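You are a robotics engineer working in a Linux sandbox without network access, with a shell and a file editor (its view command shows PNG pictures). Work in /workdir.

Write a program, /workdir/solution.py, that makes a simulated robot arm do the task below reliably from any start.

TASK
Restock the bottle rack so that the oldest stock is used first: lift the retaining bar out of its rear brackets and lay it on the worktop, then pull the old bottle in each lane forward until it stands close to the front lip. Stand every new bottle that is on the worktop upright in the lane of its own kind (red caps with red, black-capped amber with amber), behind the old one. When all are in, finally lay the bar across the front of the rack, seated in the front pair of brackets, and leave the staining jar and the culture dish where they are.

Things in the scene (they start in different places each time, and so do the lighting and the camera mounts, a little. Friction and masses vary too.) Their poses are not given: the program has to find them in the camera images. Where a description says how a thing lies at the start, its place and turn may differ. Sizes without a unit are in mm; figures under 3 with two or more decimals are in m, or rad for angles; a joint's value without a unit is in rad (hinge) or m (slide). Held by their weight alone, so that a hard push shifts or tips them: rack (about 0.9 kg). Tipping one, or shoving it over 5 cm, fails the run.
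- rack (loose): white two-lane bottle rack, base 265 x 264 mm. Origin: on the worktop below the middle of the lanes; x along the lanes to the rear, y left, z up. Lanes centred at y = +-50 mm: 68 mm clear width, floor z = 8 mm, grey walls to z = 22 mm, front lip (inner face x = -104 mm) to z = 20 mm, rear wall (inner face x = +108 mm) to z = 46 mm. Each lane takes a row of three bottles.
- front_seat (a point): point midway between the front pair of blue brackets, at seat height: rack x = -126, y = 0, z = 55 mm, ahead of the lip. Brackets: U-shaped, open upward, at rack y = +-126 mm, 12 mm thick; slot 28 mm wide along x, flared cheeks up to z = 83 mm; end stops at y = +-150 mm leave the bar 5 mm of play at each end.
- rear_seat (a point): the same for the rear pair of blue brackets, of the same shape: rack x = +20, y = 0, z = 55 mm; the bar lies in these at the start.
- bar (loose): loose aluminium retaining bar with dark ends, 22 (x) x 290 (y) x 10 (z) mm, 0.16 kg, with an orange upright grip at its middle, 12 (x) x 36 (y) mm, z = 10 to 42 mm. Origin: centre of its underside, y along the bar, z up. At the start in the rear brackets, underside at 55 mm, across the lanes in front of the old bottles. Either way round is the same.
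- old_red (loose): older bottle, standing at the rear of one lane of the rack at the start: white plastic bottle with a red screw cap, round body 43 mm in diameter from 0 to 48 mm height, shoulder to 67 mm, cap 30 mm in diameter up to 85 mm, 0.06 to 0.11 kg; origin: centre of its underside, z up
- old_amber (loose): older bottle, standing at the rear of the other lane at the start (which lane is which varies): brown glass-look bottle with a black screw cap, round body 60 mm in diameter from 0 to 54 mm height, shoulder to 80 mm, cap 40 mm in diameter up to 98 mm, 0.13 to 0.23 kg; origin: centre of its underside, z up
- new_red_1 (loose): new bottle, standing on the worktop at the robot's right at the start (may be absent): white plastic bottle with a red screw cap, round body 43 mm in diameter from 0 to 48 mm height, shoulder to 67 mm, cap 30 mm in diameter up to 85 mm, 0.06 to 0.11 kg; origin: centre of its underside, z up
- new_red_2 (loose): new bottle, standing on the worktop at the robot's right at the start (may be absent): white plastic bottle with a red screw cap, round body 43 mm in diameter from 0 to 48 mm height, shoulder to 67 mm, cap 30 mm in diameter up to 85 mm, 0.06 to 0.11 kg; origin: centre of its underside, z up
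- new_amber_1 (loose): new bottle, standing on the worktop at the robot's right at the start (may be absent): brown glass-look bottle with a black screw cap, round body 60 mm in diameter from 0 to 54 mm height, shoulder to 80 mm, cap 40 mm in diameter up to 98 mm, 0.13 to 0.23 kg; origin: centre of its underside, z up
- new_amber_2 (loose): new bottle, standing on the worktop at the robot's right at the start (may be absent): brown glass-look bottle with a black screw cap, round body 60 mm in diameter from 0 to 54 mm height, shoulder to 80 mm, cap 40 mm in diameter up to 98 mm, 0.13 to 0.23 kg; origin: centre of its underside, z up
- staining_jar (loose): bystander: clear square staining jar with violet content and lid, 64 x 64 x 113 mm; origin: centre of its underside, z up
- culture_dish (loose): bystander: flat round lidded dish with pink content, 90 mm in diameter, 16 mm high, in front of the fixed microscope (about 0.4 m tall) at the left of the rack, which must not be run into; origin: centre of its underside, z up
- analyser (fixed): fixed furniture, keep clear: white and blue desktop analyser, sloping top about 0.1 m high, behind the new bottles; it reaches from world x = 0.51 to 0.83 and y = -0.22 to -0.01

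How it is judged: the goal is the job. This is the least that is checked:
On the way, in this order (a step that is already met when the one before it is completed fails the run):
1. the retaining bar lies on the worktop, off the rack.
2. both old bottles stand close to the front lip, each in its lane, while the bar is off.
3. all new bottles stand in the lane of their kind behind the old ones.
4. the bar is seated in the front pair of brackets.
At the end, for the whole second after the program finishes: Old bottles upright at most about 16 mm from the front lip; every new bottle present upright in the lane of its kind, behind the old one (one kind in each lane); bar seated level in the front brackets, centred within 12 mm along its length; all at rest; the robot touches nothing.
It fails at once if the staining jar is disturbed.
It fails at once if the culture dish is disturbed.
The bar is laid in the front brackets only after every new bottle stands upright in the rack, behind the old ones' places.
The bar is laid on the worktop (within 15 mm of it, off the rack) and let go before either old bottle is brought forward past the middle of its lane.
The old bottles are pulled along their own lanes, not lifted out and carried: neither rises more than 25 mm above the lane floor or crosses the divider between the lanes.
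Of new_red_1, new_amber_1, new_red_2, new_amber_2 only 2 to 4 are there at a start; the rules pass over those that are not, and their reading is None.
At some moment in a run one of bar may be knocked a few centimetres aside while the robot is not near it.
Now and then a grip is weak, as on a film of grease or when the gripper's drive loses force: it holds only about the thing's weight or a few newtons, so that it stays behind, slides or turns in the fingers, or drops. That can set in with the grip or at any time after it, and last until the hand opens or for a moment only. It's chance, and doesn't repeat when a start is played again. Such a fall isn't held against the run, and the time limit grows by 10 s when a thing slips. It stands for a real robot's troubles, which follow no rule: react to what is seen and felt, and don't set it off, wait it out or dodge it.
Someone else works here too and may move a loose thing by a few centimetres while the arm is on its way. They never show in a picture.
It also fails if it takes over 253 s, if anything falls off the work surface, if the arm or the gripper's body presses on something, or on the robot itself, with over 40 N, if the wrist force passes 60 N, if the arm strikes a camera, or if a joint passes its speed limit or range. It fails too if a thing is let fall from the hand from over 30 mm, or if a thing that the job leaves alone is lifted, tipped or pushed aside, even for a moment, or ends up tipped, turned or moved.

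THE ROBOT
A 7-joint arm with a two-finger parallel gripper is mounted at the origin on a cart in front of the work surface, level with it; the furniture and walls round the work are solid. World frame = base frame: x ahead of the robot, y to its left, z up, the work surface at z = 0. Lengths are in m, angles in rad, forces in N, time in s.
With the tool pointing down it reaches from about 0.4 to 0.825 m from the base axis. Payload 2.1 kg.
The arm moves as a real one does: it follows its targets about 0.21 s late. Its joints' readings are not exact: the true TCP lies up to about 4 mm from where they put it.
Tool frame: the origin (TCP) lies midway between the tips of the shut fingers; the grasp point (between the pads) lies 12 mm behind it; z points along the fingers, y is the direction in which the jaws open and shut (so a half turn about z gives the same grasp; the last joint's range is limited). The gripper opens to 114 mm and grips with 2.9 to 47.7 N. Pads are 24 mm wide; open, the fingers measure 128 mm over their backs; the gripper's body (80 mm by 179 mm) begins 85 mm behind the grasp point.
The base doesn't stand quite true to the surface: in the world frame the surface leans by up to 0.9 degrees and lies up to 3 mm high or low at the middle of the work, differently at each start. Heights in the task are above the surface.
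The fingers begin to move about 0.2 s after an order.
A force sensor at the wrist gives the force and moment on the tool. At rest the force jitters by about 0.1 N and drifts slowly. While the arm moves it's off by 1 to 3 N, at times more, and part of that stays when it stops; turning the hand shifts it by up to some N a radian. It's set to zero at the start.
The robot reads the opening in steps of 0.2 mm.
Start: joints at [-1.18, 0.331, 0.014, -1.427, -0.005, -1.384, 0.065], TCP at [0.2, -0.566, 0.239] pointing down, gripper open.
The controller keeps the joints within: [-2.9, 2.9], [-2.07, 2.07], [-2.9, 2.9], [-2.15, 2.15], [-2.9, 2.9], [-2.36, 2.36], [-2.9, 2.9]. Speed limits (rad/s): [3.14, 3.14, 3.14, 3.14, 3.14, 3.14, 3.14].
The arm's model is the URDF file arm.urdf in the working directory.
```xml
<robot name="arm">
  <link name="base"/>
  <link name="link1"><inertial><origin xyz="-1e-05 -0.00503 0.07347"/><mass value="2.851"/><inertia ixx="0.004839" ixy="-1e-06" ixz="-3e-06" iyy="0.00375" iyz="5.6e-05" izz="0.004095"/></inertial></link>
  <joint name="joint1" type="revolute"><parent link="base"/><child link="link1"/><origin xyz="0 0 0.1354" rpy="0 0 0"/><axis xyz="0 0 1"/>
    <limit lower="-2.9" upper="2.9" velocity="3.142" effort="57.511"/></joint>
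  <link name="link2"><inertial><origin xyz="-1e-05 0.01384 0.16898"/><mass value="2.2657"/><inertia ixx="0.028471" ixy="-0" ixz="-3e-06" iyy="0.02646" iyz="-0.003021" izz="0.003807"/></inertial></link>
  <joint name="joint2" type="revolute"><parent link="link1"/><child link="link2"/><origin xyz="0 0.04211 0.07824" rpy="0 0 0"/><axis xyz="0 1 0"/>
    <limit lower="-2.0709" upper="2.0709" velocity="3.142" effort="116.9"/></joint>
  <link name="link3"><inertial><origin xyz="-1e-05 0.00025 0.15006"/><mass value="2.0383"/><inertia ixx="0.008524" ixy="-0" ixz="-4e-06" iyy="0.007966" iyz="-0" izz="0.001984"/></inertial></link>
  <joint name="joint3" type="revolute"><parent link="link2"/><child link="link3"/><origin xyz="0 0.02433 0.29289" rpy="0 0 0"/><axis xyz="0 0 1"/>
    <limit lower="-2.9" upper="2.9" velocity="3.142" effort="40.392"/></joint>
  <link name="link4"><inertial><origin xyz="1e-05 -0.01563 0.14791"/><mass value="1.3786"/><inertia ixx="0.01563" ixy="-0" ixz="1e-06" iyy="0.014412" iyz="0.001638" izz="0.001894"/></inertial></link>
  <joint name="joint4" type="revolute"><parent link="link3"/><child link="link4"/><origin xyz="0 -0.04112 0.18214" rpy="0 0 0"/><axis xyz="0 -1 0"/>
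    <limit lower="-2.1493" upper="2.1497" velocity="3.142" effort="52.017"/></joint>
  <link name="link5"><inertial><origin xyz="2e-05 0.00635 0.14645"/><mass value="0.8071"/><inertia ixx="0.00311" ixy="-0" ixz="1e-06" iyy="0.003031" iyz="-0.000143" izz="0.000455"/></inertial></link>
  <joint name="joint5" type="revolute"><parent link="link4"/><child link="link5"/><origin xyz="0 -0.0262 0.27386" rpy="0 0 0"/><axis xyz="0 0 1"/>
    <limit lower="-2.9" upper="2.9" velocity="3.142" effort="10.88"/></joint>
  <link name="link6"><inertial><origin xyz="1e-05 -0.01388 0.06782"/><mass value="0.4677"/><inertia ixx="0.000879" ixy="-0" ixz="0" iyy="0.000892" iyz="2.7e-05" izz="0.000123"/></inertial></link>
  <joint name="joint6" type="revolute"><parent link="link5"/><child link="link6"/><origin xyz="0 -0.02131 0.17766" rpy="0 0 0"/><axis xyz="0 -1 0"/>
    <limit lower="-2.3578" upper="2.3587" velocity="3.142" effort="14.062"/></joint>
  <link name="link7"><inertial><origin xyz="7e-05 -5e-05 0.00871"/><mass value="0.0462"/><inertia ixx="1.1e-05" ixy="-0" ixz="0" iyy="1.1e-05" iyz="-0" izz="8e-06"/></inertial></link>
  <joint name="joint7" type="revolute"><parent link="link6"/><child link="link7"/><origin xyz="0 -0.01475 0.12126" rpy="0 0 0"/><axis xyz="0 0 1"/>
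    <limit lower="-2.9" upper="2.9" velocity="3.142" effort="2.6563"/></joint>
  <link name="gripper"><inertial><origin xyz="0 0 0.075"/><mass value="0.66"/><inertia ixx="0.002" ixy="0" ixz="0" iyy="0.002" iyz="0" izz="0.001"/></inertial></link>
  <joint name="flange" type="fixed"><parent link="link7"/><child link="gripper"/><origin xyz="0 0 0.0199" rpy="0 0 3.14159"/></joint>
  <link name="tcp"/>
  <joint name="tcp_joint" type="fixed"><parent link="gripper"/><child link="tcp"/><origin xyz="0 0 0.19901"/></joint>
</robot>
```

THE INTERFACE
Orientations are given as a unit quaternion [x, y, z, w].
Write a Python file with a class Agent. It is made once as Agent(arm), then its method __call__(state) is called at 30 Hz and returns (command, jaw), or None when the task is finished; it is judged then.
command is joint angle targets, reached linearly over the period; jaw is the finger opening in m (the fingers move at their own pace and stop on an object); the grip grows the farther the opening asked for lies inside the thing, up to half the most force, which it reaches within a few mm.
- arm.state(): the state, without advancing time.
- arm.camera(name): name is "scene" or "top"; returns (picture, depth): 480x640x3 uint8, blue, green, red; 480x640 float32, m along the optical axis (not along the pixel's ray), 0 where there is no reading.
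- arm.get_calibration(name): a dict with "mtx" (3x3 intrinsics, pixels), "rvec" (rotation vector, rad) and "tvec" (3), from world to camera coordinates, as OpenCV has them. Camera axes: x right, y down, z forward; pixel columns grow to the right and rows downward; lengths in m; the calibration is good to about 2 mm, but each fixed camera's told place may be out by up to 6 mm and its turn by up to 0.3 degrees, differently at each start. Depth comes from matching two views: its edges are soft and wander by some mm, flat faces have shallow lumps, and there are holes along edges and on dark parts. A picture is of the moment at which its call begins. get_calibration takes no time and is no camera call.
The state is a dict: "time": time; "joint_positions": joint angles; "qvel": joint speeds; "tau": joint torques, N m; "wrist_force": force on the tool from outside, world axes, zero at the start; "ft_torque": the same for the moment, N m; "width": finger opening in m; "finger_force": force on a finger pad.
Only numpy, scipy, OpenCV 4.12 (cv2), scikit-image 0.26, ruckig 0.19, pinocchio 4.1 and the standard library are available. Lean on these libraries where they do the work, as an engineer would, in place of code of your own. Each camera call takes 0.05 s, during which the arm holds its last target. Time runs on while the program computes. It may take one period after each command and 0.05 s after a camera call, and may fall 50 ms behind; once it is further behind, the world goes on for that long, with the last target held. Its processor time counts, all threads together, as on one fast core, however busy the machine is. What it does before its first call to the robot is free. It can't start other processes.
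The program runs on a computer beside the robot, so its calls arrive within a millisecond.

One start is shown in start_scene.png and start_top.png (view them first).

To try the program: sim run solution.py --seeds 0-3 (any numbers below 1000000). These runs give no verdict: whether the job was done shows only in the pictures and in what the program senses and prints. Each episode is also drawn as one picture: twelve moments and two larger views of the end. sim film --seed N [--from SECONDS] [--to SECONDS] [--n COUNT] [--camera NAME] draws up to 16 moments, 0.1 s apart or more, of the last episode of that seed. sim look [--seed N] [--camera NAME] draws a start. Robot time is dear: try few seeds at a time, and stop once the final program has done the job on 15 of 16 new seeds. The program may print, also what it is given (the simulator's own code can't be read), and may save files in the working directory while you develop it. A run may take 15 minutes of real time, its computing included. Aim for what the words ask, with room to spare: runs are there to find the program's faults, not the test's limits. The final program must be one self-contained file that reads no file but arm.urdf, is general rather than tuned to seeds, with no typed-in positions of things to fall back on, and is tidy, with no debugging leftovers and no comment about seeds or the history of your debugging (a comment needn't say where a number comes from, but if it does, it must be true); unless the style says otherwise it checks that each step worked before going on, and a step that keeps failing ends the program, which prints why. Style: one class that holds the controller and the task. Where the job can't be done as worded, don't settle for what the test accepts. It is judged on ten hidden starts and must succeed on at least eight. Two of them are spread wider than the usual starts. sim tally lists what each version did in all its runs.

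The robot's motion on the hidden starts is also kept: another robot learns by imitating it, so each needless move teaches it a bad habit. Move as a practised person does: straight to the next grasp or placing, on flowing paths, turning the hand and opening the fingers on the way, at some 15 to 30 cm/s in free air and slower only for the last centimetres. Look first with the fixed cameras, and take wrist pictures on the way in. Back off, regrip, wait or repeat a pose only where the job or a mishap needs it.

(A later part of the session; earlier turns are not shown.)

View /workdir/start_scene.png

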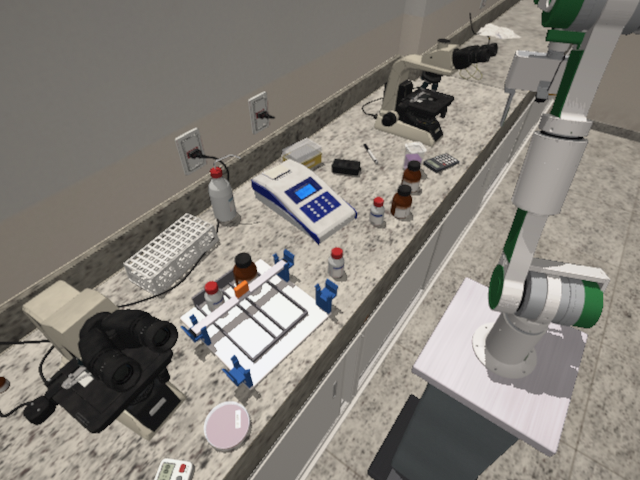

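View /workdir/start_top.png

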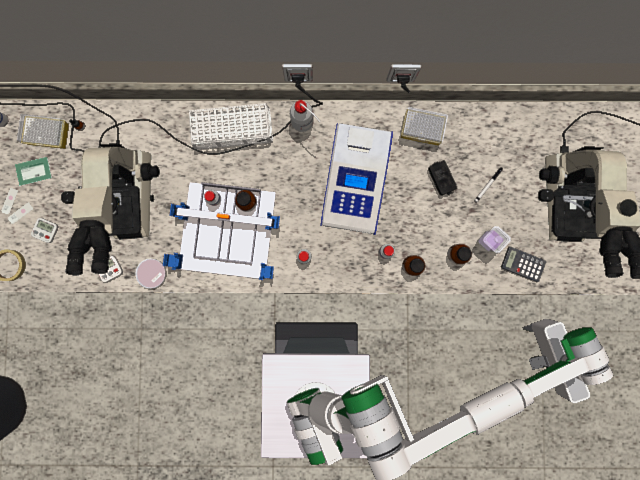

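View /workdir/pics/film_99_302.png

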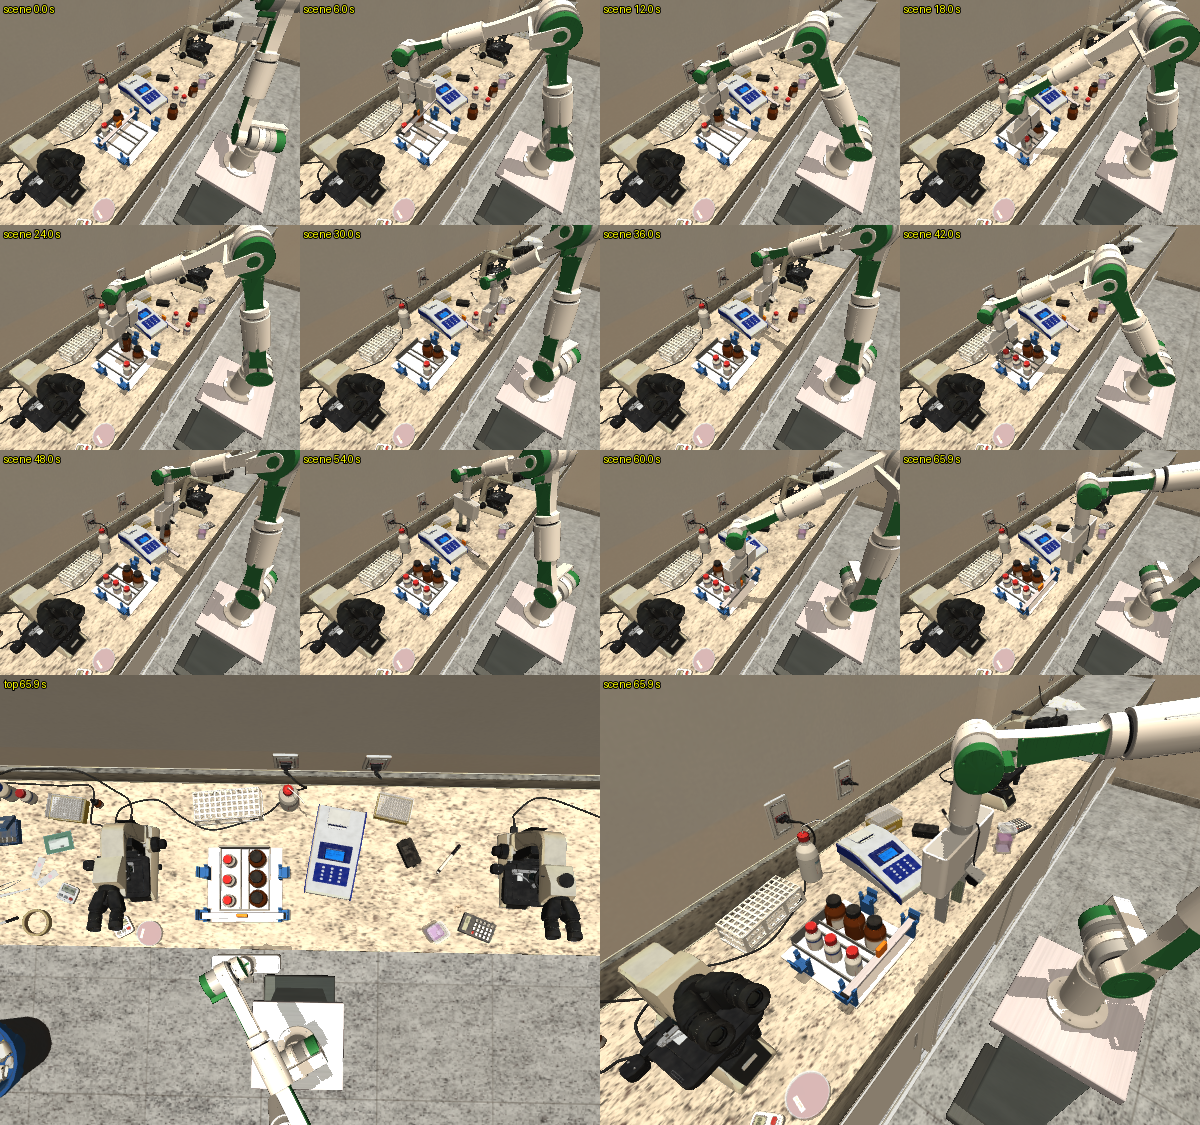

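```bash
cd /workdir && awk 'length>120' solution.py; wc -l solution.py; md5sum solution.py; sim run solution.py --seeds 400-403
```

```bash
cd /workdir && sed -n 1,700p solution.py
```

```text
1384 solution.py
6ce1b02d110ca7e3e1c2fa397a755290  solution.py
seed 400: ran (54.18 s, 0.96 s of it while the program computed)
  peaks (forces smoothed over 0.04 s; joint_speed as a share of its limit): {'wrist_N': 5.19, 'joint_speed': 0.38}; upsets: ['bar knocked at 26.1 s']
  printed:
    14.6 s, old red bottle: the grip is weak, so it is renewed
    Done: the rack is restocked and the bar is seated in front.
seed 401: ran (56.19 s, 1.14 s of it while the program computed)
  peaks (forces smoothed over 0.04 s; joint_speed as a share of its limit): {'wrist_N': 4.53, 'joint_speed': 0.3}; upsets: ['new_red_1 was moved 19 mm at 1.6 s']
  printed:
    Done: the rack is restocked and the bar is seated in front.
seed 402: ran (61.08 s, 1.4 s of it while the program computed)
  peaks (forces smoothed over 0.04 s; joint_speed as a share of its limit): {'wrist_N': 4.73, 'joint_speed': 0.34}; upsets: ['new_red_1 was moved 20 mm at 2.0 s']
  printed:
    Done: the rack is restocked and the bar is seated in front.
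seed 403: ran (44.08 s, 0.69 s of it while the program computed)
  peaks (forces smoothed over 0.04 s; joint_speed as a share of its limit): {'wrist_N': 5.2, 'joint_speed': 0.56}; upsets: ['new_red_1 was moved 28 mm at 1.5 s', 'bar knocked at 19.6 s']
  printed:
    Done: the rack is restocked and the bar is seated in front.
seed 400 drawn, picture: /workdir/pics/film_103_400.png
seed 401 drawn, picture: /workdir/pics/film_103_401.png
seed 402 drawn, picture: /workdir/pics/film_103_402.png
seed 403 drawn, picture: /workdir/pics/film_103_403.png
4 run
```

```text
"""Restock the bottle rack: bar off, old bottles forward, new bottles behind them, bar on in front.

Things are found by matching their silhouettes in the two fixed cameras.  The same pictures show the
hand, which ties the cameras and the worktop to the arm.  All planning is done in the worktop frame
(the base frame, levelled to the surface).  A hand pose is (x, y, z, yaw, lean) of the grasp point:
at yaw 0 the jaws work along y, and lean turns the hand about that direction.  A thing has an origin
`at`, a yaw and a lean in the same sense; the bar's length is its own x.
"""
from itertools import product

import cv2
import numpy as np
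import pinocchio as pin
import ruckig
from scipy import ndimage
from scipy.optimize import differential_evolution, least_squares
from scipy.spatial.distance import cdist
from scipy.spatial.transform import Rotation

cv2.setNumThreads(1)


class Record:
    """A bag of named values."""

    def __init__(self, **values):
        vars(self).update(values)


class Mishap(Exception):
    """A step went wrong and may be tried again."""


class Failure(Exception):
    """The job cannot be finished."""


def box(xs, ys, zs):
    return np.array(list(product(xs, ys, zs)), float)


def lathe(*rings):
    """Points of a solid of revolution, from (radius, height) pairs."""
    a = np.linspace(0, 2 * np.pi, 20, endpoint=False)
    return np.vstack([np.c_[r * np.cos(a), r * np.sin(a), np.full(a.size, z)] for r, z in rings])


def bracket(x, side):
    solids = [box((-.019, .019), (.120, .132), (.008, .055)), box((-.017, .017), (.120, .154), (.052, .055)),
              np.vstack([box((-.016, .016), (.150, .154), [.055]), box((-.016, .016), (.154, .157), [.082])])]
    solids += [np.vstack([box((s * .014, s * .019), (.120, .132), [.055]),
                          box((s * .019, s * .023), (.120, .132), [.083])]) for s in (1, -1)]
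    return [s * (1, side, 1) + (x, 0, 0) for s in solids]


def scatter(solid):
    """Points some millimetres apart all over a solid."""
    points = np.linspace(solid[:, None], solid[None], 9).reshape(-1, 3)
    return np.unique(np.round(points / .005), axis=0) * .005


def round_skin(colour, *rings):
    """Points on a bottle's side, with their outward directions."""
    return colour, lathe(*rings), lathe(*[(1, 0)] * len(rings))


def flat_skin(colour, points, normal):
    return colour, points, np.tile(normal, (len(points), 1))


def turn(yaw, lean=0.):
    cy, sy, cl, sl = np.cos(yaw), np.sin(yaw), np.cos(lean), np.sin(lean)
    return np.array([[cy * cl, -sy, cy * sl], [sy * cl, cy, sy * sl], [-sl, 0, cl]])


def wrap(angle, period=np.pi):
    return (angle + period / 2) % period - period / 2


PERIOD = 1 / 30
CAMERAS = ("top", "scene")
TRIES, PATIENCE = 6, 15.  # attempts at one step, and seconds for one movement

# The rack, in its own frame
FLOOR, WALL_TOP, LIP, REAR_WALL, LANE_Y, LANE_HALF = .008, .022, -.104, .108, .050, .034
FRONT_SEAT, REAR_SEAT, SEAT_Z = -.126, .020, .055
RACK_X, BASE_HALF, RACK_HALF = (-.150, .120), .132, .158
LIP_GAP, ROW_PITCH = .005, .070

# Each kind: convex solids by colour, points on its skin by colour, and the width and height it is gripped at
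KINDS = {
    "rack": Record(parts=[("blue", bracket(x, s)) for x in (FRONT_SEAT, REAR_SEAT) for s in (1, -1)]
                   + [("wall", [box((REAR_WALL, .113), (-.088, .088), (FLOOR, .046))])]),
    "bar": Record(width=.012, length=.036, grip=.030, height=.042, colour="orange",
                  parts=[("orange", [box((-.018, .018), (-.006, .006), (.010, .042))]),
                         ("metal", [box((x, x + .058), (-.011, .011), (0, .010)) for x in np.arange(5) * .058 - .145])],
                  skin=[flat_skin("orange", box(np.linspace(-.017, .017, 9), (-.005, 0, .005), [.042]), (0, 0, 1)),
                        flat_skin("pale", box(np.r_[-.135:-.03:9j, .03:.135:9j], (-.009, 0, .009), [.010]), (0, 0, 1))]
                  + [flat_skin("orange", box(np.linspace(-.017, .017, 5), [s * .006], (.012, .026, .040)), (0, s, 0))
                     for s in (1, -1)]),
    "red": Record(width=.043, cap=.030, grip=.036, height=.085, colour="red",
                  parts=[("red", [lathe((.015, .068), (.015, .085))]),
                         ("pale", [lathe((.0215, 0), (.0215, .048), (.013, .067))])],
                  skin=[round_skin("red", (.015, .070), (.015, .076), (.015, .083)),
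                        flat_skin("red", lathe((.011, .085)), (0, 0, 1)),
                        round_skin("pale", (.0215, .002), (.0215, .015), (.0215, .030), (.0215, .046), (.017, .058))]),
    "amber": Record(width=.060, cap=.040, grip=.040, height=.098, colour="dark",
                    parts=[("dark", [lathe((.019, .080), (.019, .0965)),
                                     lathe((.029, .046), (.029, .055), (.0245, .068), (.016, .080))]),
                           ("label", [lathe((.0285, 0), (.0285, .046))])],
                    skin=[round_skin("black", (.020, .084), (.020, .096)),
                          flat_skin("black", lathe((.015, .098)), (0, 0, 1)),
                          round_skin("brown", (.030, .050), (.028, .062), (.023, .073)),
                          round_skin("label", (.030, .002), (.030, .018), (.030, .035))]),
}
RACK_POINTS = np.vstack([scatter(s) for _, solids in KINDS["rack"].parts for s in solids])
RACK_POINTS = RACK_POINTS[RACK_POINTS[:, 2] > .04]
BAR_POINTS = box(np.linspace(-.145, .145, 30), (-.011, .011), [.010])
# The colours that are matched, each with the parts of other things that can be confused with it
MATCHED = {"blue": ("metal",), "orange": ("dark", "label"), "red": (), "dark": ("label", "blue", "wall"),
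           "brown": ("dark", "label", "red", "orange")}

# The hand, in the tool frame
PAD_BACK, WRIST_BACK = .012, .328
GRASP_POINT = np.array([0, 0, -PAD_BACK])
RIM = np.array([.021, .087, -.201])  # half sizes and place of the bright rim round the body's top face
BODY = [box((-.025, .025), (-.092, .092), (-.200, -.097)), box((-.062, -.020), (-.020, .020), (-.125, -.082))]
HULL = np.vstack([box((-.025, 0, .025), np.linspace(-.09, .09, 10), [-.097]), BODY[0], BODY[1],
                  lathe((.10, -.34))[::2]])
BALL = np.array([p / np.linalg.norm(p) for p in box(*[(-1, 0, 1)] * 3) if p.any()])
DOWN = np.diag([1., -1., -1.])
SHOULDER, ARM_SPAN, EASY_REACH = np.array([0, 0, .2136]), (.452, .905), .77
LEVEL = [0, 1, 3, 4]  # the part of a pose that is not height

# Motion and touch
SPEED, RISE_SPEED, PULL_SPEED, LANDING_SPEED, FEELING_SPEED, TURN_SPEED = .28, .22, .16, .04, .018, 2.
TALLEST, HEADROOM = .113, .028  # the staining jar is the tallest thing the hand passes over
LOOKOUT = np.array([.28, -.12, .27])  # a hand drawn back to here is out of both cameras' way
KNOCK = .08  # how far a knock may send the bar
SKIM = .004  # a bottle that is pulled along is eased off the floor by this much, so that it does not tip
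SQUEEZE, JAW_PLAYS = .007, (.024, .016, .010)
MARGIN, CRAMPED = .014, 1.5  # the clearance wanted round the hand, and a crowding at which it may touch
SEATED, BLOCKED = .006, .03  # a thing that stops less than this high is down, or more than that, on something else
FIRM_GRIP, BUMP, TOUCH = 15., 9., 5.

# Plan view of the bench between the microscopes, indexed [x, y]
CELL = .004
GRID = np.stack(np.meshgrid(np.arange(.28, .94, CELL), np.arange(-.68, .58, CELL), indexing="ij"), -1)

# Spread of the calibration errors: two cameras (turn, shift), worktop (lean, height), joint offsets
SPREAD = np.r_[[.002] * 3, [.0035] * 3, [.002] * 3, [.0035] * 3, .004, .004, .0025, [.0018] * 7]
MOST_LEAN, PIXEL_NOISE = np.radians(.9), .3


class Agent:
    def __init__(self, arm):
        self.arm = arm
        self.model = pin.buildModelFromUrdf("arm.urdf")
        self.data = self.model.createData()
        self.tcp = self.model.getFrameId("tcp")
        self.level, self.lift = self._axes(4), self._axes(1)
        self.told = {name: arm.get_calibration(name) for name in CAMERAS}
        self.errors, self.expected_errors = np.zeros(SPREAD.size), np.zeros(SPREAD.size)
        self.things, self.landmarks, self.hand_marks = [], [], []
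        self.clutter = np.zeros((0, 3))
        self.held, self.tries, self.blocked = None, {}, []
        self._apply_calibration()
        self.script = self._restock()

    def __call__(self, state):
        self.state = state
        try:
            next(self.script)
        except StopIteration:
            return None
        except Failure as why:
            print(f"Stopped: {why}.")
            return None
        return self._advance(), self.jaw

    # ------------------------------------------------------------------ the task

    def _restock(self):
        self._survey()
        self.q, self.jaw = np.array(self.state["joint_positions"], float), self.state["width"]
        self.applied_errors = self.errors.copy()
        self._halt()
        while True:
            if self._next_job() is None:
                distance = np.linalg.norm(self.pose[:2])
                yield from self._withdraw(self.pose[:2] * max(1 - .14 / distance, .31 / distance), self.pose[3])
                self._look(insist=self.bar)
                if self._next_job() is None:
                    print("Done: the rack is restocked and the bar is seated in front.")
                    return
            self.job = step, thing = self._next_job()
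            self.tries[self.job] = self.tries.get(self.job, 0) + 1
            if self.tries[self.job] > TRIES:
                raise Failure(f"the step '{step.__name__.strip('_')}' keeps failing for the {thing.name}")
            try:
                yield from step(thing)
            except Mishap as why:
                print(f"{self.state['time']:.1f} s, {thing.name}: {why}")
                yield from self._back_off()

    def _next_job(self):
        """The first thing that is not yet where it belongs, and the step that takes it there."""
        lost = [t for t in self.things if t.lost]
        fallen = [b for b in self.bottles if b.lean]
        old = [b for b in self.bottles if b.old and not self._at_front(b)]
        new = [b for b in self.bottles if not b.old and not self._stocked(b)]
        if lost:
            return self._search, max(lost, key=lambda t: t.old)
        if (old or new or fallen) and not self._parked():
            return self._park, self.bar
        if fallen:
            return self._stand_up, fallen[0]
        if old:
            return self._pull_forward, min(old, key=lambda b: np.linalg.norm(b.at[:2] - self.pose[:2]))
        if new:
            bottle = min(new, key=lambda b: np.linalg.norm(b.at[:2] - self.rack.at[:2]))
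            in_the_way = [b for b in self.bottles if b.kind == bottle.kind and not b.old and b not in new]
            return self._stock, in_the_way[0] if in_the_way and self._slot(bottle) is None else bottle
        if not self._seated(FRONT_SEAT):
            return self._seat, self.bar
        return None

    def _park(self, bar):
        yield from self._pick(bar, self._plan_grip(bar, bar.at, bar.yaw))
        spot = self._parking_spot()
        yield from self._place(bar, lambda: spot)

    def _pull_forward(self, bottle):
        def front():
            return self._from_rack(LIP + LIP_GAP + bottle.width / 2, self.lanes[bottle.kind], FLOOR)

        if not self._in_lane(bottle):
            raise Failure(f"the {bottle.name} has left its lane and may not be carried back")
        yield from self._pick(bottle, self._plan_grip(bottle, front(), self.rack.yaw))
        while True:
            goal = self._holding(self.grip, front(), self.goal[3])
            self._aim_lift(goal[2] + SKIM, LANDING_SPEED)
            self._aim_level(goal, PULL_SPEED)
            if not (yield from self._until(lambda: self._to_go() < .004 or self.weakened, BUMP)):
                raise Mishap("it caught on something")
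            if self._to_go() < .004:
                break
            self._brake()
            yield from self._regrip(bottle, goal[2])
        self._aim_lift(goal[2], LANDING_SPEED)
        yield from self._until(self._arrived)
        yield from self._wait(.06)
        yield from self._release(bottle, FLOOR)

    def _stock(self, bottle):
        def place():
            slot = self._slot(bottle)
            if slot is None:
                raise Failure(f"there is no room in its lane for the {bottle.name}")
            return slot, self._hand_yaw(self.rack.yaw, slot)

        yield from self._pick(bottle, self._plan_grip(bottle, place()[0], self.rack.yaw))
        yield from self._place(bottle, place)

    def _seat(self, bar):
        def seat():
            return self._from_rack(FRONT_SEAT, 0, SEAT_Z)

        grip = self._plan_grip(bar, seat(), self.rack.yaw + np.pi / 2)
        yield from self._pick(bar, grip)
        yield from self._place(bar, lambda: (seat(), self._hand_yaw(self.rack.yaw + np.pi / 2 + grip.twist, seat())))

    def _stand_up(self, bottle):
        """Right a fallen bottle on free worktop, or first lay it there if it lies too awkwardly for that."""
        if bottle.old:
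            raise Failure(f"the {bottle.name} has fallen over and may not be lifted out")
        grip = self._plan_fallen_grip(bottle)
        lean = 0. if abs(grip.tilt) < 1. else np.copysign(np.pi / 2, grip.tilt)
        spot = self._free_spot(bottle, grip, lean)
        yield from self._pick(bottle, grip)
        yield from self._place(bottle, lambda: spot, lean)
        bottle.lost = True

    def _search(self, thing):
        """Draw the arm back and look for a thing anywhere on the bench, lying any way."""
        yield from self._withdraw(LOOKOUT[:2], 0)
        if not self._register(thing, self._look()):
            yield from self._wait(.5)
            raise Mishap("it is nowhere to be seen on the bench")

    def _withdraw(self, to, yaw):
        """Draw the hand up and back, so that the cameras see what it was over."""
        yield from self._rise(TALLEST + PAD_BACK)
        self._aim_lift(LOOKOUT[2])
        self._aim_level(np.r_[to, LOOKOUT[2], self._hand_yaw(yaw, to), 0])
        yield from self._until(self._arrived)
        yield from self._wait(.25)

    def _back_off(self):
        """Let go, lift the hand clear and see how things stand."""
        self._brake()
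        if self.held or self.jaw < self.state["width"]:
            self.held, self.jaw = None, self.jaw + SQUEEZE + JAW_PLAYS[1]
            yield from self._wait(.15)
        self._aim_lift(max(self.pose[2], TALLEST + PAD_BACK + 2 * HEADROOM))
        yield from self._until(self._arrived)
        yield from self._wait(.2)
        self._look(insist=self.job[1])

    # ------------------------------------------------------------------ where things belong

    def _on_rack(self, point):
        return (point - self.rack.at) @ turn(self.rack.yaw)

    def _from_rack(self, x, y, z):
        return self.rack.at + turn(self.rack.yaw) @ (x, y, z)

    def _over_rack(self, point):
        x, y, _ = self._on_rack(point)
< truncated lines 320-464 >
... 3)
                raise Mishap("it is caught under something")
            if not self.weakened or ground > clear:
                return
            yield from self._regrip(thing, ground)

    def _set_down(self, thing, place, lean):
        """Travel with the held thing and lower it; False if it comes to rest well above its place."""
        self._aim_level(self._holding(self.grip, *place(), lean))
        if self._over_rack(place()[0]):
            yield from self._until(self._closing_in)
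            self._glance(self.rack)
        goal = self._holding(self.grip, *place(), lean)
        self._aim_level(goal)
        yield from self._until(self._closing_in)
        if thing.rough or self.weakened:  # how low it hangs in the fingers is not known: feel for the surface
            yield from self._descend(goal[2] - .006, .030, FEELING_SPEED, TOUCH)
        else:
            yield from self._descend(goal[2] + .0005, .012, LANDING_SPEED, BUMP)
        if self._over_rack(place()[0]) and SEATED < self.pose[2] - goal[2] < BLOCKED:
            yield from self._ease_in(thing, goal)
        return self.pose[2] - goal[2] < BLOCKED

    def _ease_in(self, thing, goal):
        """Get the held thing off the edge of its slot by trying to either side, first where the moment points."""
        x, y, _ = turn(self.rack.yaw).T
        across, along = (x, y) if thing is self.bar else (y, x)
        step = np.r_[across, 0, 0] * -np.copysign(.0035, along @ self.state["ft_torque"])
        for count in 1, -1, 2, -2, 0:
            self._aim_lift(self.pose[2] + .005, LANDING_SPEED)
            yield from self._until(self._arrived)
            self._aim_level(goal + count * step)
            yield from self._until(self._arrived)
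            yield from self._wait(.15)
            yield from self._descend(goal[2], 0, LANDING_SPEED, BUMP)
            if self.pose[2] - goal[2] < SEATED:
                return

    def _release(self, thing, z):
        """Open the fingers, using the moment to check the rest of the scene."""
        thing.at = np.r_[(self.pose[:3] + turn(*self.pose[3:]) @ self.grip.offset)[:2], z]
        thing.yaw, thing.lean, thing.rough, thing.marks = self.pose[3] - self.grip.twist, 0., False, []
        self.held, self.jaw = None, self.grip.width + JAW_PLAYS[0]
        yield from self._wait(.1)
        self._look(but=thing)
        yield from self._until(lambda: self.state["width"] > self.grip.width + .002)

    def _rise(self, clear):
        """Head for the travelling height; sideways travel may begin when this returns."""
        self._aim_lift(clear + HEADROOM, .1 if self.pose[2] > clear + HEADROOM else RISE_SPEED)
        yield from self._until(lambda: self.pose[2] > clear - HEADROOM)

    def _descend(self, z, last_stretch, speed, force):
        """Go down to z, at the given speed over the last stretch or, without one, all the way; False on a touch."""
        def down():
            lag = self._tool(self.state["joint_positions"]).act(GRASP_POINT)[2] - z
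            return self._arrived() and lag < (SEATED if self.held else 3 * SEATED)

        if last_stretch:
            self._aim_lift(z + last_stretch, arrive=-speed)
            if not (yield from self._until(lambda: not self.lift.moving, BUMP)):
                return False
        self._aim_lift(z, speed)
        return (yield from self._until(down, force))

    # ------------------------------------------------------------------ choosing grips and free places

    def _hand_yaw(self, yaw, at):
        """Of the equivalent hand turns, the nearest one that the last joint allows."""
        options = self.pose[3] + wrap(yaw - self.pose[3]) + np.array([0, np.pi, -np.pi])
        return min(options[np.abs(np.arctan2(at[1], at[0]) - options) < 2.65], key=lambda a: abs(a - self.pose[3]))

    @staticmethod
    def _reaches(pose):
        wrist = pose[:3] + turn(*pose[3:])[:, 2] * WRIST_BACK
        return ARM_SPAN[0] < np.linalg.norm(wrist - SHOULDER) < ARM_SPAN[1]

    def _obstacles(self, but, near, radius):
        """Points of the furniture and of all things but one, round a place."""
        points = [self.clutter, self._placed(self.rack, RACK_POINTS)]
        for thing in self.things:
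            if thing not in (but, self.rack) and not thing.lost:
                points += [self._placed(thing, skin) for _, skin, _ in thing.skin]
        points = np.vstack(points)
        return points[np.linalg.norm(points[:, :2] - near[:2], axis=1) < radius]

    @staticmethod
    def _crowding(pose, opening, points):
        """How far the hand, coming down to a pose, intrudes into the margin round some points."""
        fingers = [box((-.012, 0, .012), [s * (opening / 2 + t)], [z]) for s in (1, -1)
                   for t, z in ((0, 0), (.007, 0), (.010, -.04))]
        hand = (np.vstack([HULL, *fingers]) - GRASP_POINT) @ (turn(*pose[3:]) @ DOWN).T + pose[:3]
        points = points[points[:, 2] > hand[:, 2].min() - MARGIN]
        gaps = cdist(hand[:, :2], points[:, :2], "sqeuclidean") + np.maximum(hand[:, 2:] - points[:, 2], 0) ** 2
        return (np.maximum(1 - np.sqrt(gaps.min(1, initial=1)) / MARGIN, 0) ** 2).sum()

    def _best_grip(self, thing, candidates, points):
        """Of some (pose, width, twist, penalty), the grip with the most room, shunning those that were blocked."""
        options = []
        for pose, width, twist, penalty in candidates:
            for tried in self.blocked:
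                apart = np.r_[pose[:3] - tried[:3], wrap(pose[3] - tried[3]), abs(pose[4]) - abs(tried[4])]
                apart /= (.012, .012, .012, .3, .6)
                penalty += 4 * np.exp(-apart @ apart)
            for play in JAW_PLAYS:
                crowding = self._crowding(pose, width + play, points)
                grip = Record(pose=pose, width=width, play=play, twist=twist, crowding=crowding,
                              offset=(thing.at - pose[:3]) @ turn(*pose[3:]),
                              tilt=thing.lean * np.cos(pose[3] - thing.yaw) - pose[4])
                options.append((crowding + penalty - 50 * play, grip))
                if crowding < .3:
                    break
        if not options:
            raise Failure(f"the {thing.name} or its destination is out of reach")
        return min(options, key=lambda option: option[0])[1]

    def _plan_grip(self, thing, spot, spot_yaw):
        """A grip from above, with the least lean that reaches both the thing and its destination."""
        if thing is self.bar:  # across its handle or, where there is no room beside it, along it and a little aside
            ways = [(thing.yaw, thing.width, 0., 0., 0.)]
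            ways += [(thing.yaw + np.pi / 2, thing.length, np.pi / 2, aside, 1 + 20 * abs(thing.lean) + abs(aside))
                     for aside in (0., .006, -.006)]
        else:
            turns = np.radians([0] if self._over_lanes(thing.at) else np.arange(-90, 90, 15))
            ways = [(self.rack.yaw + a, thing.width, 0., 0., .2 * abs(a)) for a in turns]
        candidates = []
        for yaw, width, twist, aside, penalty in ways:
            centre = self._placed(thing, np.array([0, aside, thing.grip]))
            nearest = self._hand_yaw(yaw, centre)
            for yaw in [nearest] + [nearest + np.pi, nearest - np.pi] * (thing is self.bar):
                tilt, end_yaw = thing.lean * np.cos(yaw - thing.yaw), yaw + wrap(spot_yaw + twist - yaw)
                for lean in sorted(np.linspace(-.4, .4, 41), key=abs):
                    pose, end = np.r_[centre, yaw, tilt + lean], np.r_[spot + (0, 0, thing.grip), end_yaw, lean]
                    if self._reaches(pose) and self._reaches(end):
                        if abs(np.arctan2(centre[1], centre[0]) - yaw) < 2.65:
                            candidates.append((pose, width, twist, penalty + 2 * abs(lean) + .3 * abs(yaw - nearest)))
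                        break
        return self._best_grip(thing, candidates, self._obstacles(thing, thing.at, .16))

    def _plan_fallen_grip(self, bottle):
        """A grip across a fallen bottle, leaning towards its cap if there is room, so that it can be stood up."""
        stations = ((bottle.grip - .004, bottle.width, 0.), (bottle.grip + .008, bottle.width, .3),
                    (.016, bottle.width, .5), (.006, bottle.width, 1.), (bottle.height - .005, bottle.cap, 1.2))
        candidates = []
        for tilt, flip in product(np.radians([45, 55, 35, 20, 70, 90, 110]), (-2, -1, 0, 1)):
            yaw, lean = bottle.yaw % (2 * np.pi) + flip * np.pi, (bottle.lean - tilt) * (-1) ** flip
            tips = PAD_BACK * np.cos(lean) + .012 * abs(np.sin(lean))
            penalty = .5 * abs(tilt - np.pi / 4) + 1.5 * (tilt > 1) + .1 * abs(yaw - self.pose[3])
            for station, width, awkward in stations if abs(lean) < 1 else ():
                centre = self._placed(bottle, np.array([0, 0, station]))
                pose = np.r_[centre[:2], max(centre[2], WALL_TOP * self._over_lanes(centre) + tips + .003), yaw, lean]
                if self._can_travel(self.pose, pose):
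                    candidates.append((pose, width, 0., penalty + awkward))
        return self._best_grip(bottle, candidates, self._obstacles(bottle, bottle.at, .40))

    def _way_out(self):
        """The slide that gets a knocked bar out from under anything that may overhang it."""
        points = self._obstacles(self.bar, self.bar.at, .25)
        points, outline = points[points[:, 2] > .03, :2], self._placed(self.bar, BAR_POINTS)[:, :2]

        def gap(slide):
            return cdist(outline + slide[:2], points).min(initial=1)

        if gap(np.zeros(3)) > .008:
            return np.zeros(3)
        slides = box([0], np.r_[-.045:-.01:8j, .01:.045:8j], [0]) @ turn(self.bar.yaw).T
        slides = [s for s in slides if gap(s / 2) >= gap(0 * s) and not self._over_rack(self.bar.at + s)]
        return max(slides, key=lambda s: min(gap(s), .012) - .05 * np.linalg.norm(s), default=np.zeros(3))

    def _can_travel(self, start, end):
        """Whether the arm can go over from one pose and down to another, clear of its limits and of tall things."""
        over = [np.r_[p[:2], max(p[2], TALLEST + HEADROOM + .02), p[3:]] for p in (self.pose, start, end)]
        tall, q = self.clutter[self.clutter[:, 2] > TALLEST + .02][::3], self.q
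        for pose in *np.linspace(over[0], over[1], 8), *np.linspace(over[1], over[2], 8), end:
            if not self._reaches(pose):
                return False
            q = self._solve(pose, q)
            if (np.abs(q) > self.model.upperPositionLimit - .025).any() or q[5] > -.35:
                return False
        return not any(self._crowding(pose, .08, tall) for pose in np.linspace(over[1], over[2], 5)[1:])

    def _distance_from(self, points=(), mask=False):
        """Plan view of the distance to the nearest of some points or masked cells."""
        mask = np.zeros(GRID.shape[:2], bool) | mask
        mask[self._cells(np.reshape(points, (-1, 3)))] = True
        return ndimage.distance_transform_edt(~mask) * CELL

    def _rack_area(self, xs, half_width):
        area = box(np.arange(*xs, .002), np.arange(-half_width, half_width, .002), [0])
        return self._placed(self.rack, area)

    def _free_spot(self, bottle, grip, lean):
        """A bare place and a hand yaw for setting a bottle down, upright or lying ready to be stood up."""
        others = self._obstacles(bottle, bottle.at, 2.)
        taken = np.vstack([others, self._placed(self.bar, BAR_POINTS), self._rack_area(RACK_X, RACK_HALF)])
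        room = np.minimum(self._distance_from(taken, self.litter), self._distance_from(mask=self.delicate) - .03)
        spots, room = GRID[::5, ::5].reshape(-1, 2), room[::5, ::5].ravel()
        cost = np.linalg.norm(spots - grip.pose[:2], axis=1) + np.linalg.norm(spots - self.rack.at[:2], axis=1)
        fit = (room > .04) & (np.abs(np.linalg.norm(spots, axis=1) - .6) < .17) & (spots[:, 1] < self.rack.at[1])
        for i in [i for i in np.argsort(cost - 15 * np.minimum(room, .07)) if fit[i]][:60]:
            centre = np.r_[spots[i], bottle.width / 2 if lean else bottle.grip]
            points = others[np.linalg.norm(others[:, :2] - spots[i], axis=1) < .40]
            for yaw in grip.pose[3] + np.array(sorted(np.radians(np.arange(-180, 181, 30)), key=abs)):
                spot = centre - turn(yaw, lean) @ (0, 0, bottle.grip)
                poses = [self._holding(grip, spot, yaw, lean)] + [np.r_[centre, yaw, lean / 2]] * bool(lean)
                if all(self._can_travel(grip.pose, p) and self._crowding(p, bottle.width + JAW_PLAYS[0], points) < .05
                       for p in poses):
                    return spot, yaw
        raise Failure(f"there is no free worktop on which to set the {bottle.name}")

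    def _parking_spot(self):
        """A bare place and a hand yaw for the held bar, from which a knock sends it least into harm's way."""
        points = self._obstacles(self.bar, self.rack.at, 2.)
        anything, delicate = self._distance_from(points, self.litter), self._distance_from(mask=self.delicate)
        rack = self._distance_from(self._rack_area(RACK_X, RACK_HALF))
        bottles = self._distance_from([b.at for b in self.bottles])
        tall = self._distance_from(np.vstack([points[points[:, 2] > .092], self._rack_area((LIP, .095), .07)]))
        towers = self._distance_from(points[points[:, 2] > .14])
        overhangs = self._distance_from(self._placed(self.rack, RACK_POINTS[np.abs(RACK_POINTS[:, 1]) > BASE_HALF]))
        spots = GRID[::2, ::2].reshape(-1, 2)
        spots = spots[(anything[self._cells(spots)] > .015) & (np.abs(np.linalg.norm(spots, axis=1) - .61) < .16)]
        handle, options = self._cells(spots), []
        for twist in np.radians(np.arange(-90, 90, 7.5)):
            across, along = turn(self.rack.yaw + twist)[:2, :2].T
            bar = self._cells(spots[:, None] + np.linspace(-.14, .14, 15)[:, None] * along)
            hand = self._cells(spots[:, None] + np.linspace(-.07, .07, 5)[:, None] * across)
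            off_any, off_rack, off_bottles, off_delicate = (distance[bar].min(1) - .011
                                                            for distance in (anything, rack, bottles, delicate))
            room = np.min([off_any, off_rack, tall[hand].min(1) - .02], axis=0)
            wishes = ((1., room, .02), (.4, room, .05), (1.5, off_rack, .045), (.8, off_bottles, KNOCK + .02),
                      (3., off_delicate, KNOCK), (.6, towers[handle], KNOCK + .07),
                      (1.5, overhangs[handle], KNOCK + .02))
            score = sum(weight * np.minimum(clearance, enough) for weight, clearance, enough in wishes)
            score -= .04 * np.linalg.norm(spots - self.rack.at[:2], axis=1) + .002 * abs(twist) + (room < .008)
            options.append((score.max(), *spots[score.argmax()], self.rack.yaw + twist + np.pi / 2))
        score, x, y, yaw = max(options)
        if score < -.3:
```

View /workdir/pics/film_103_400.png

View /workdir/pics/film_103_401.png

View /workdir/pics/film_103_402.png

View /workdir/pics/film_103_403.png

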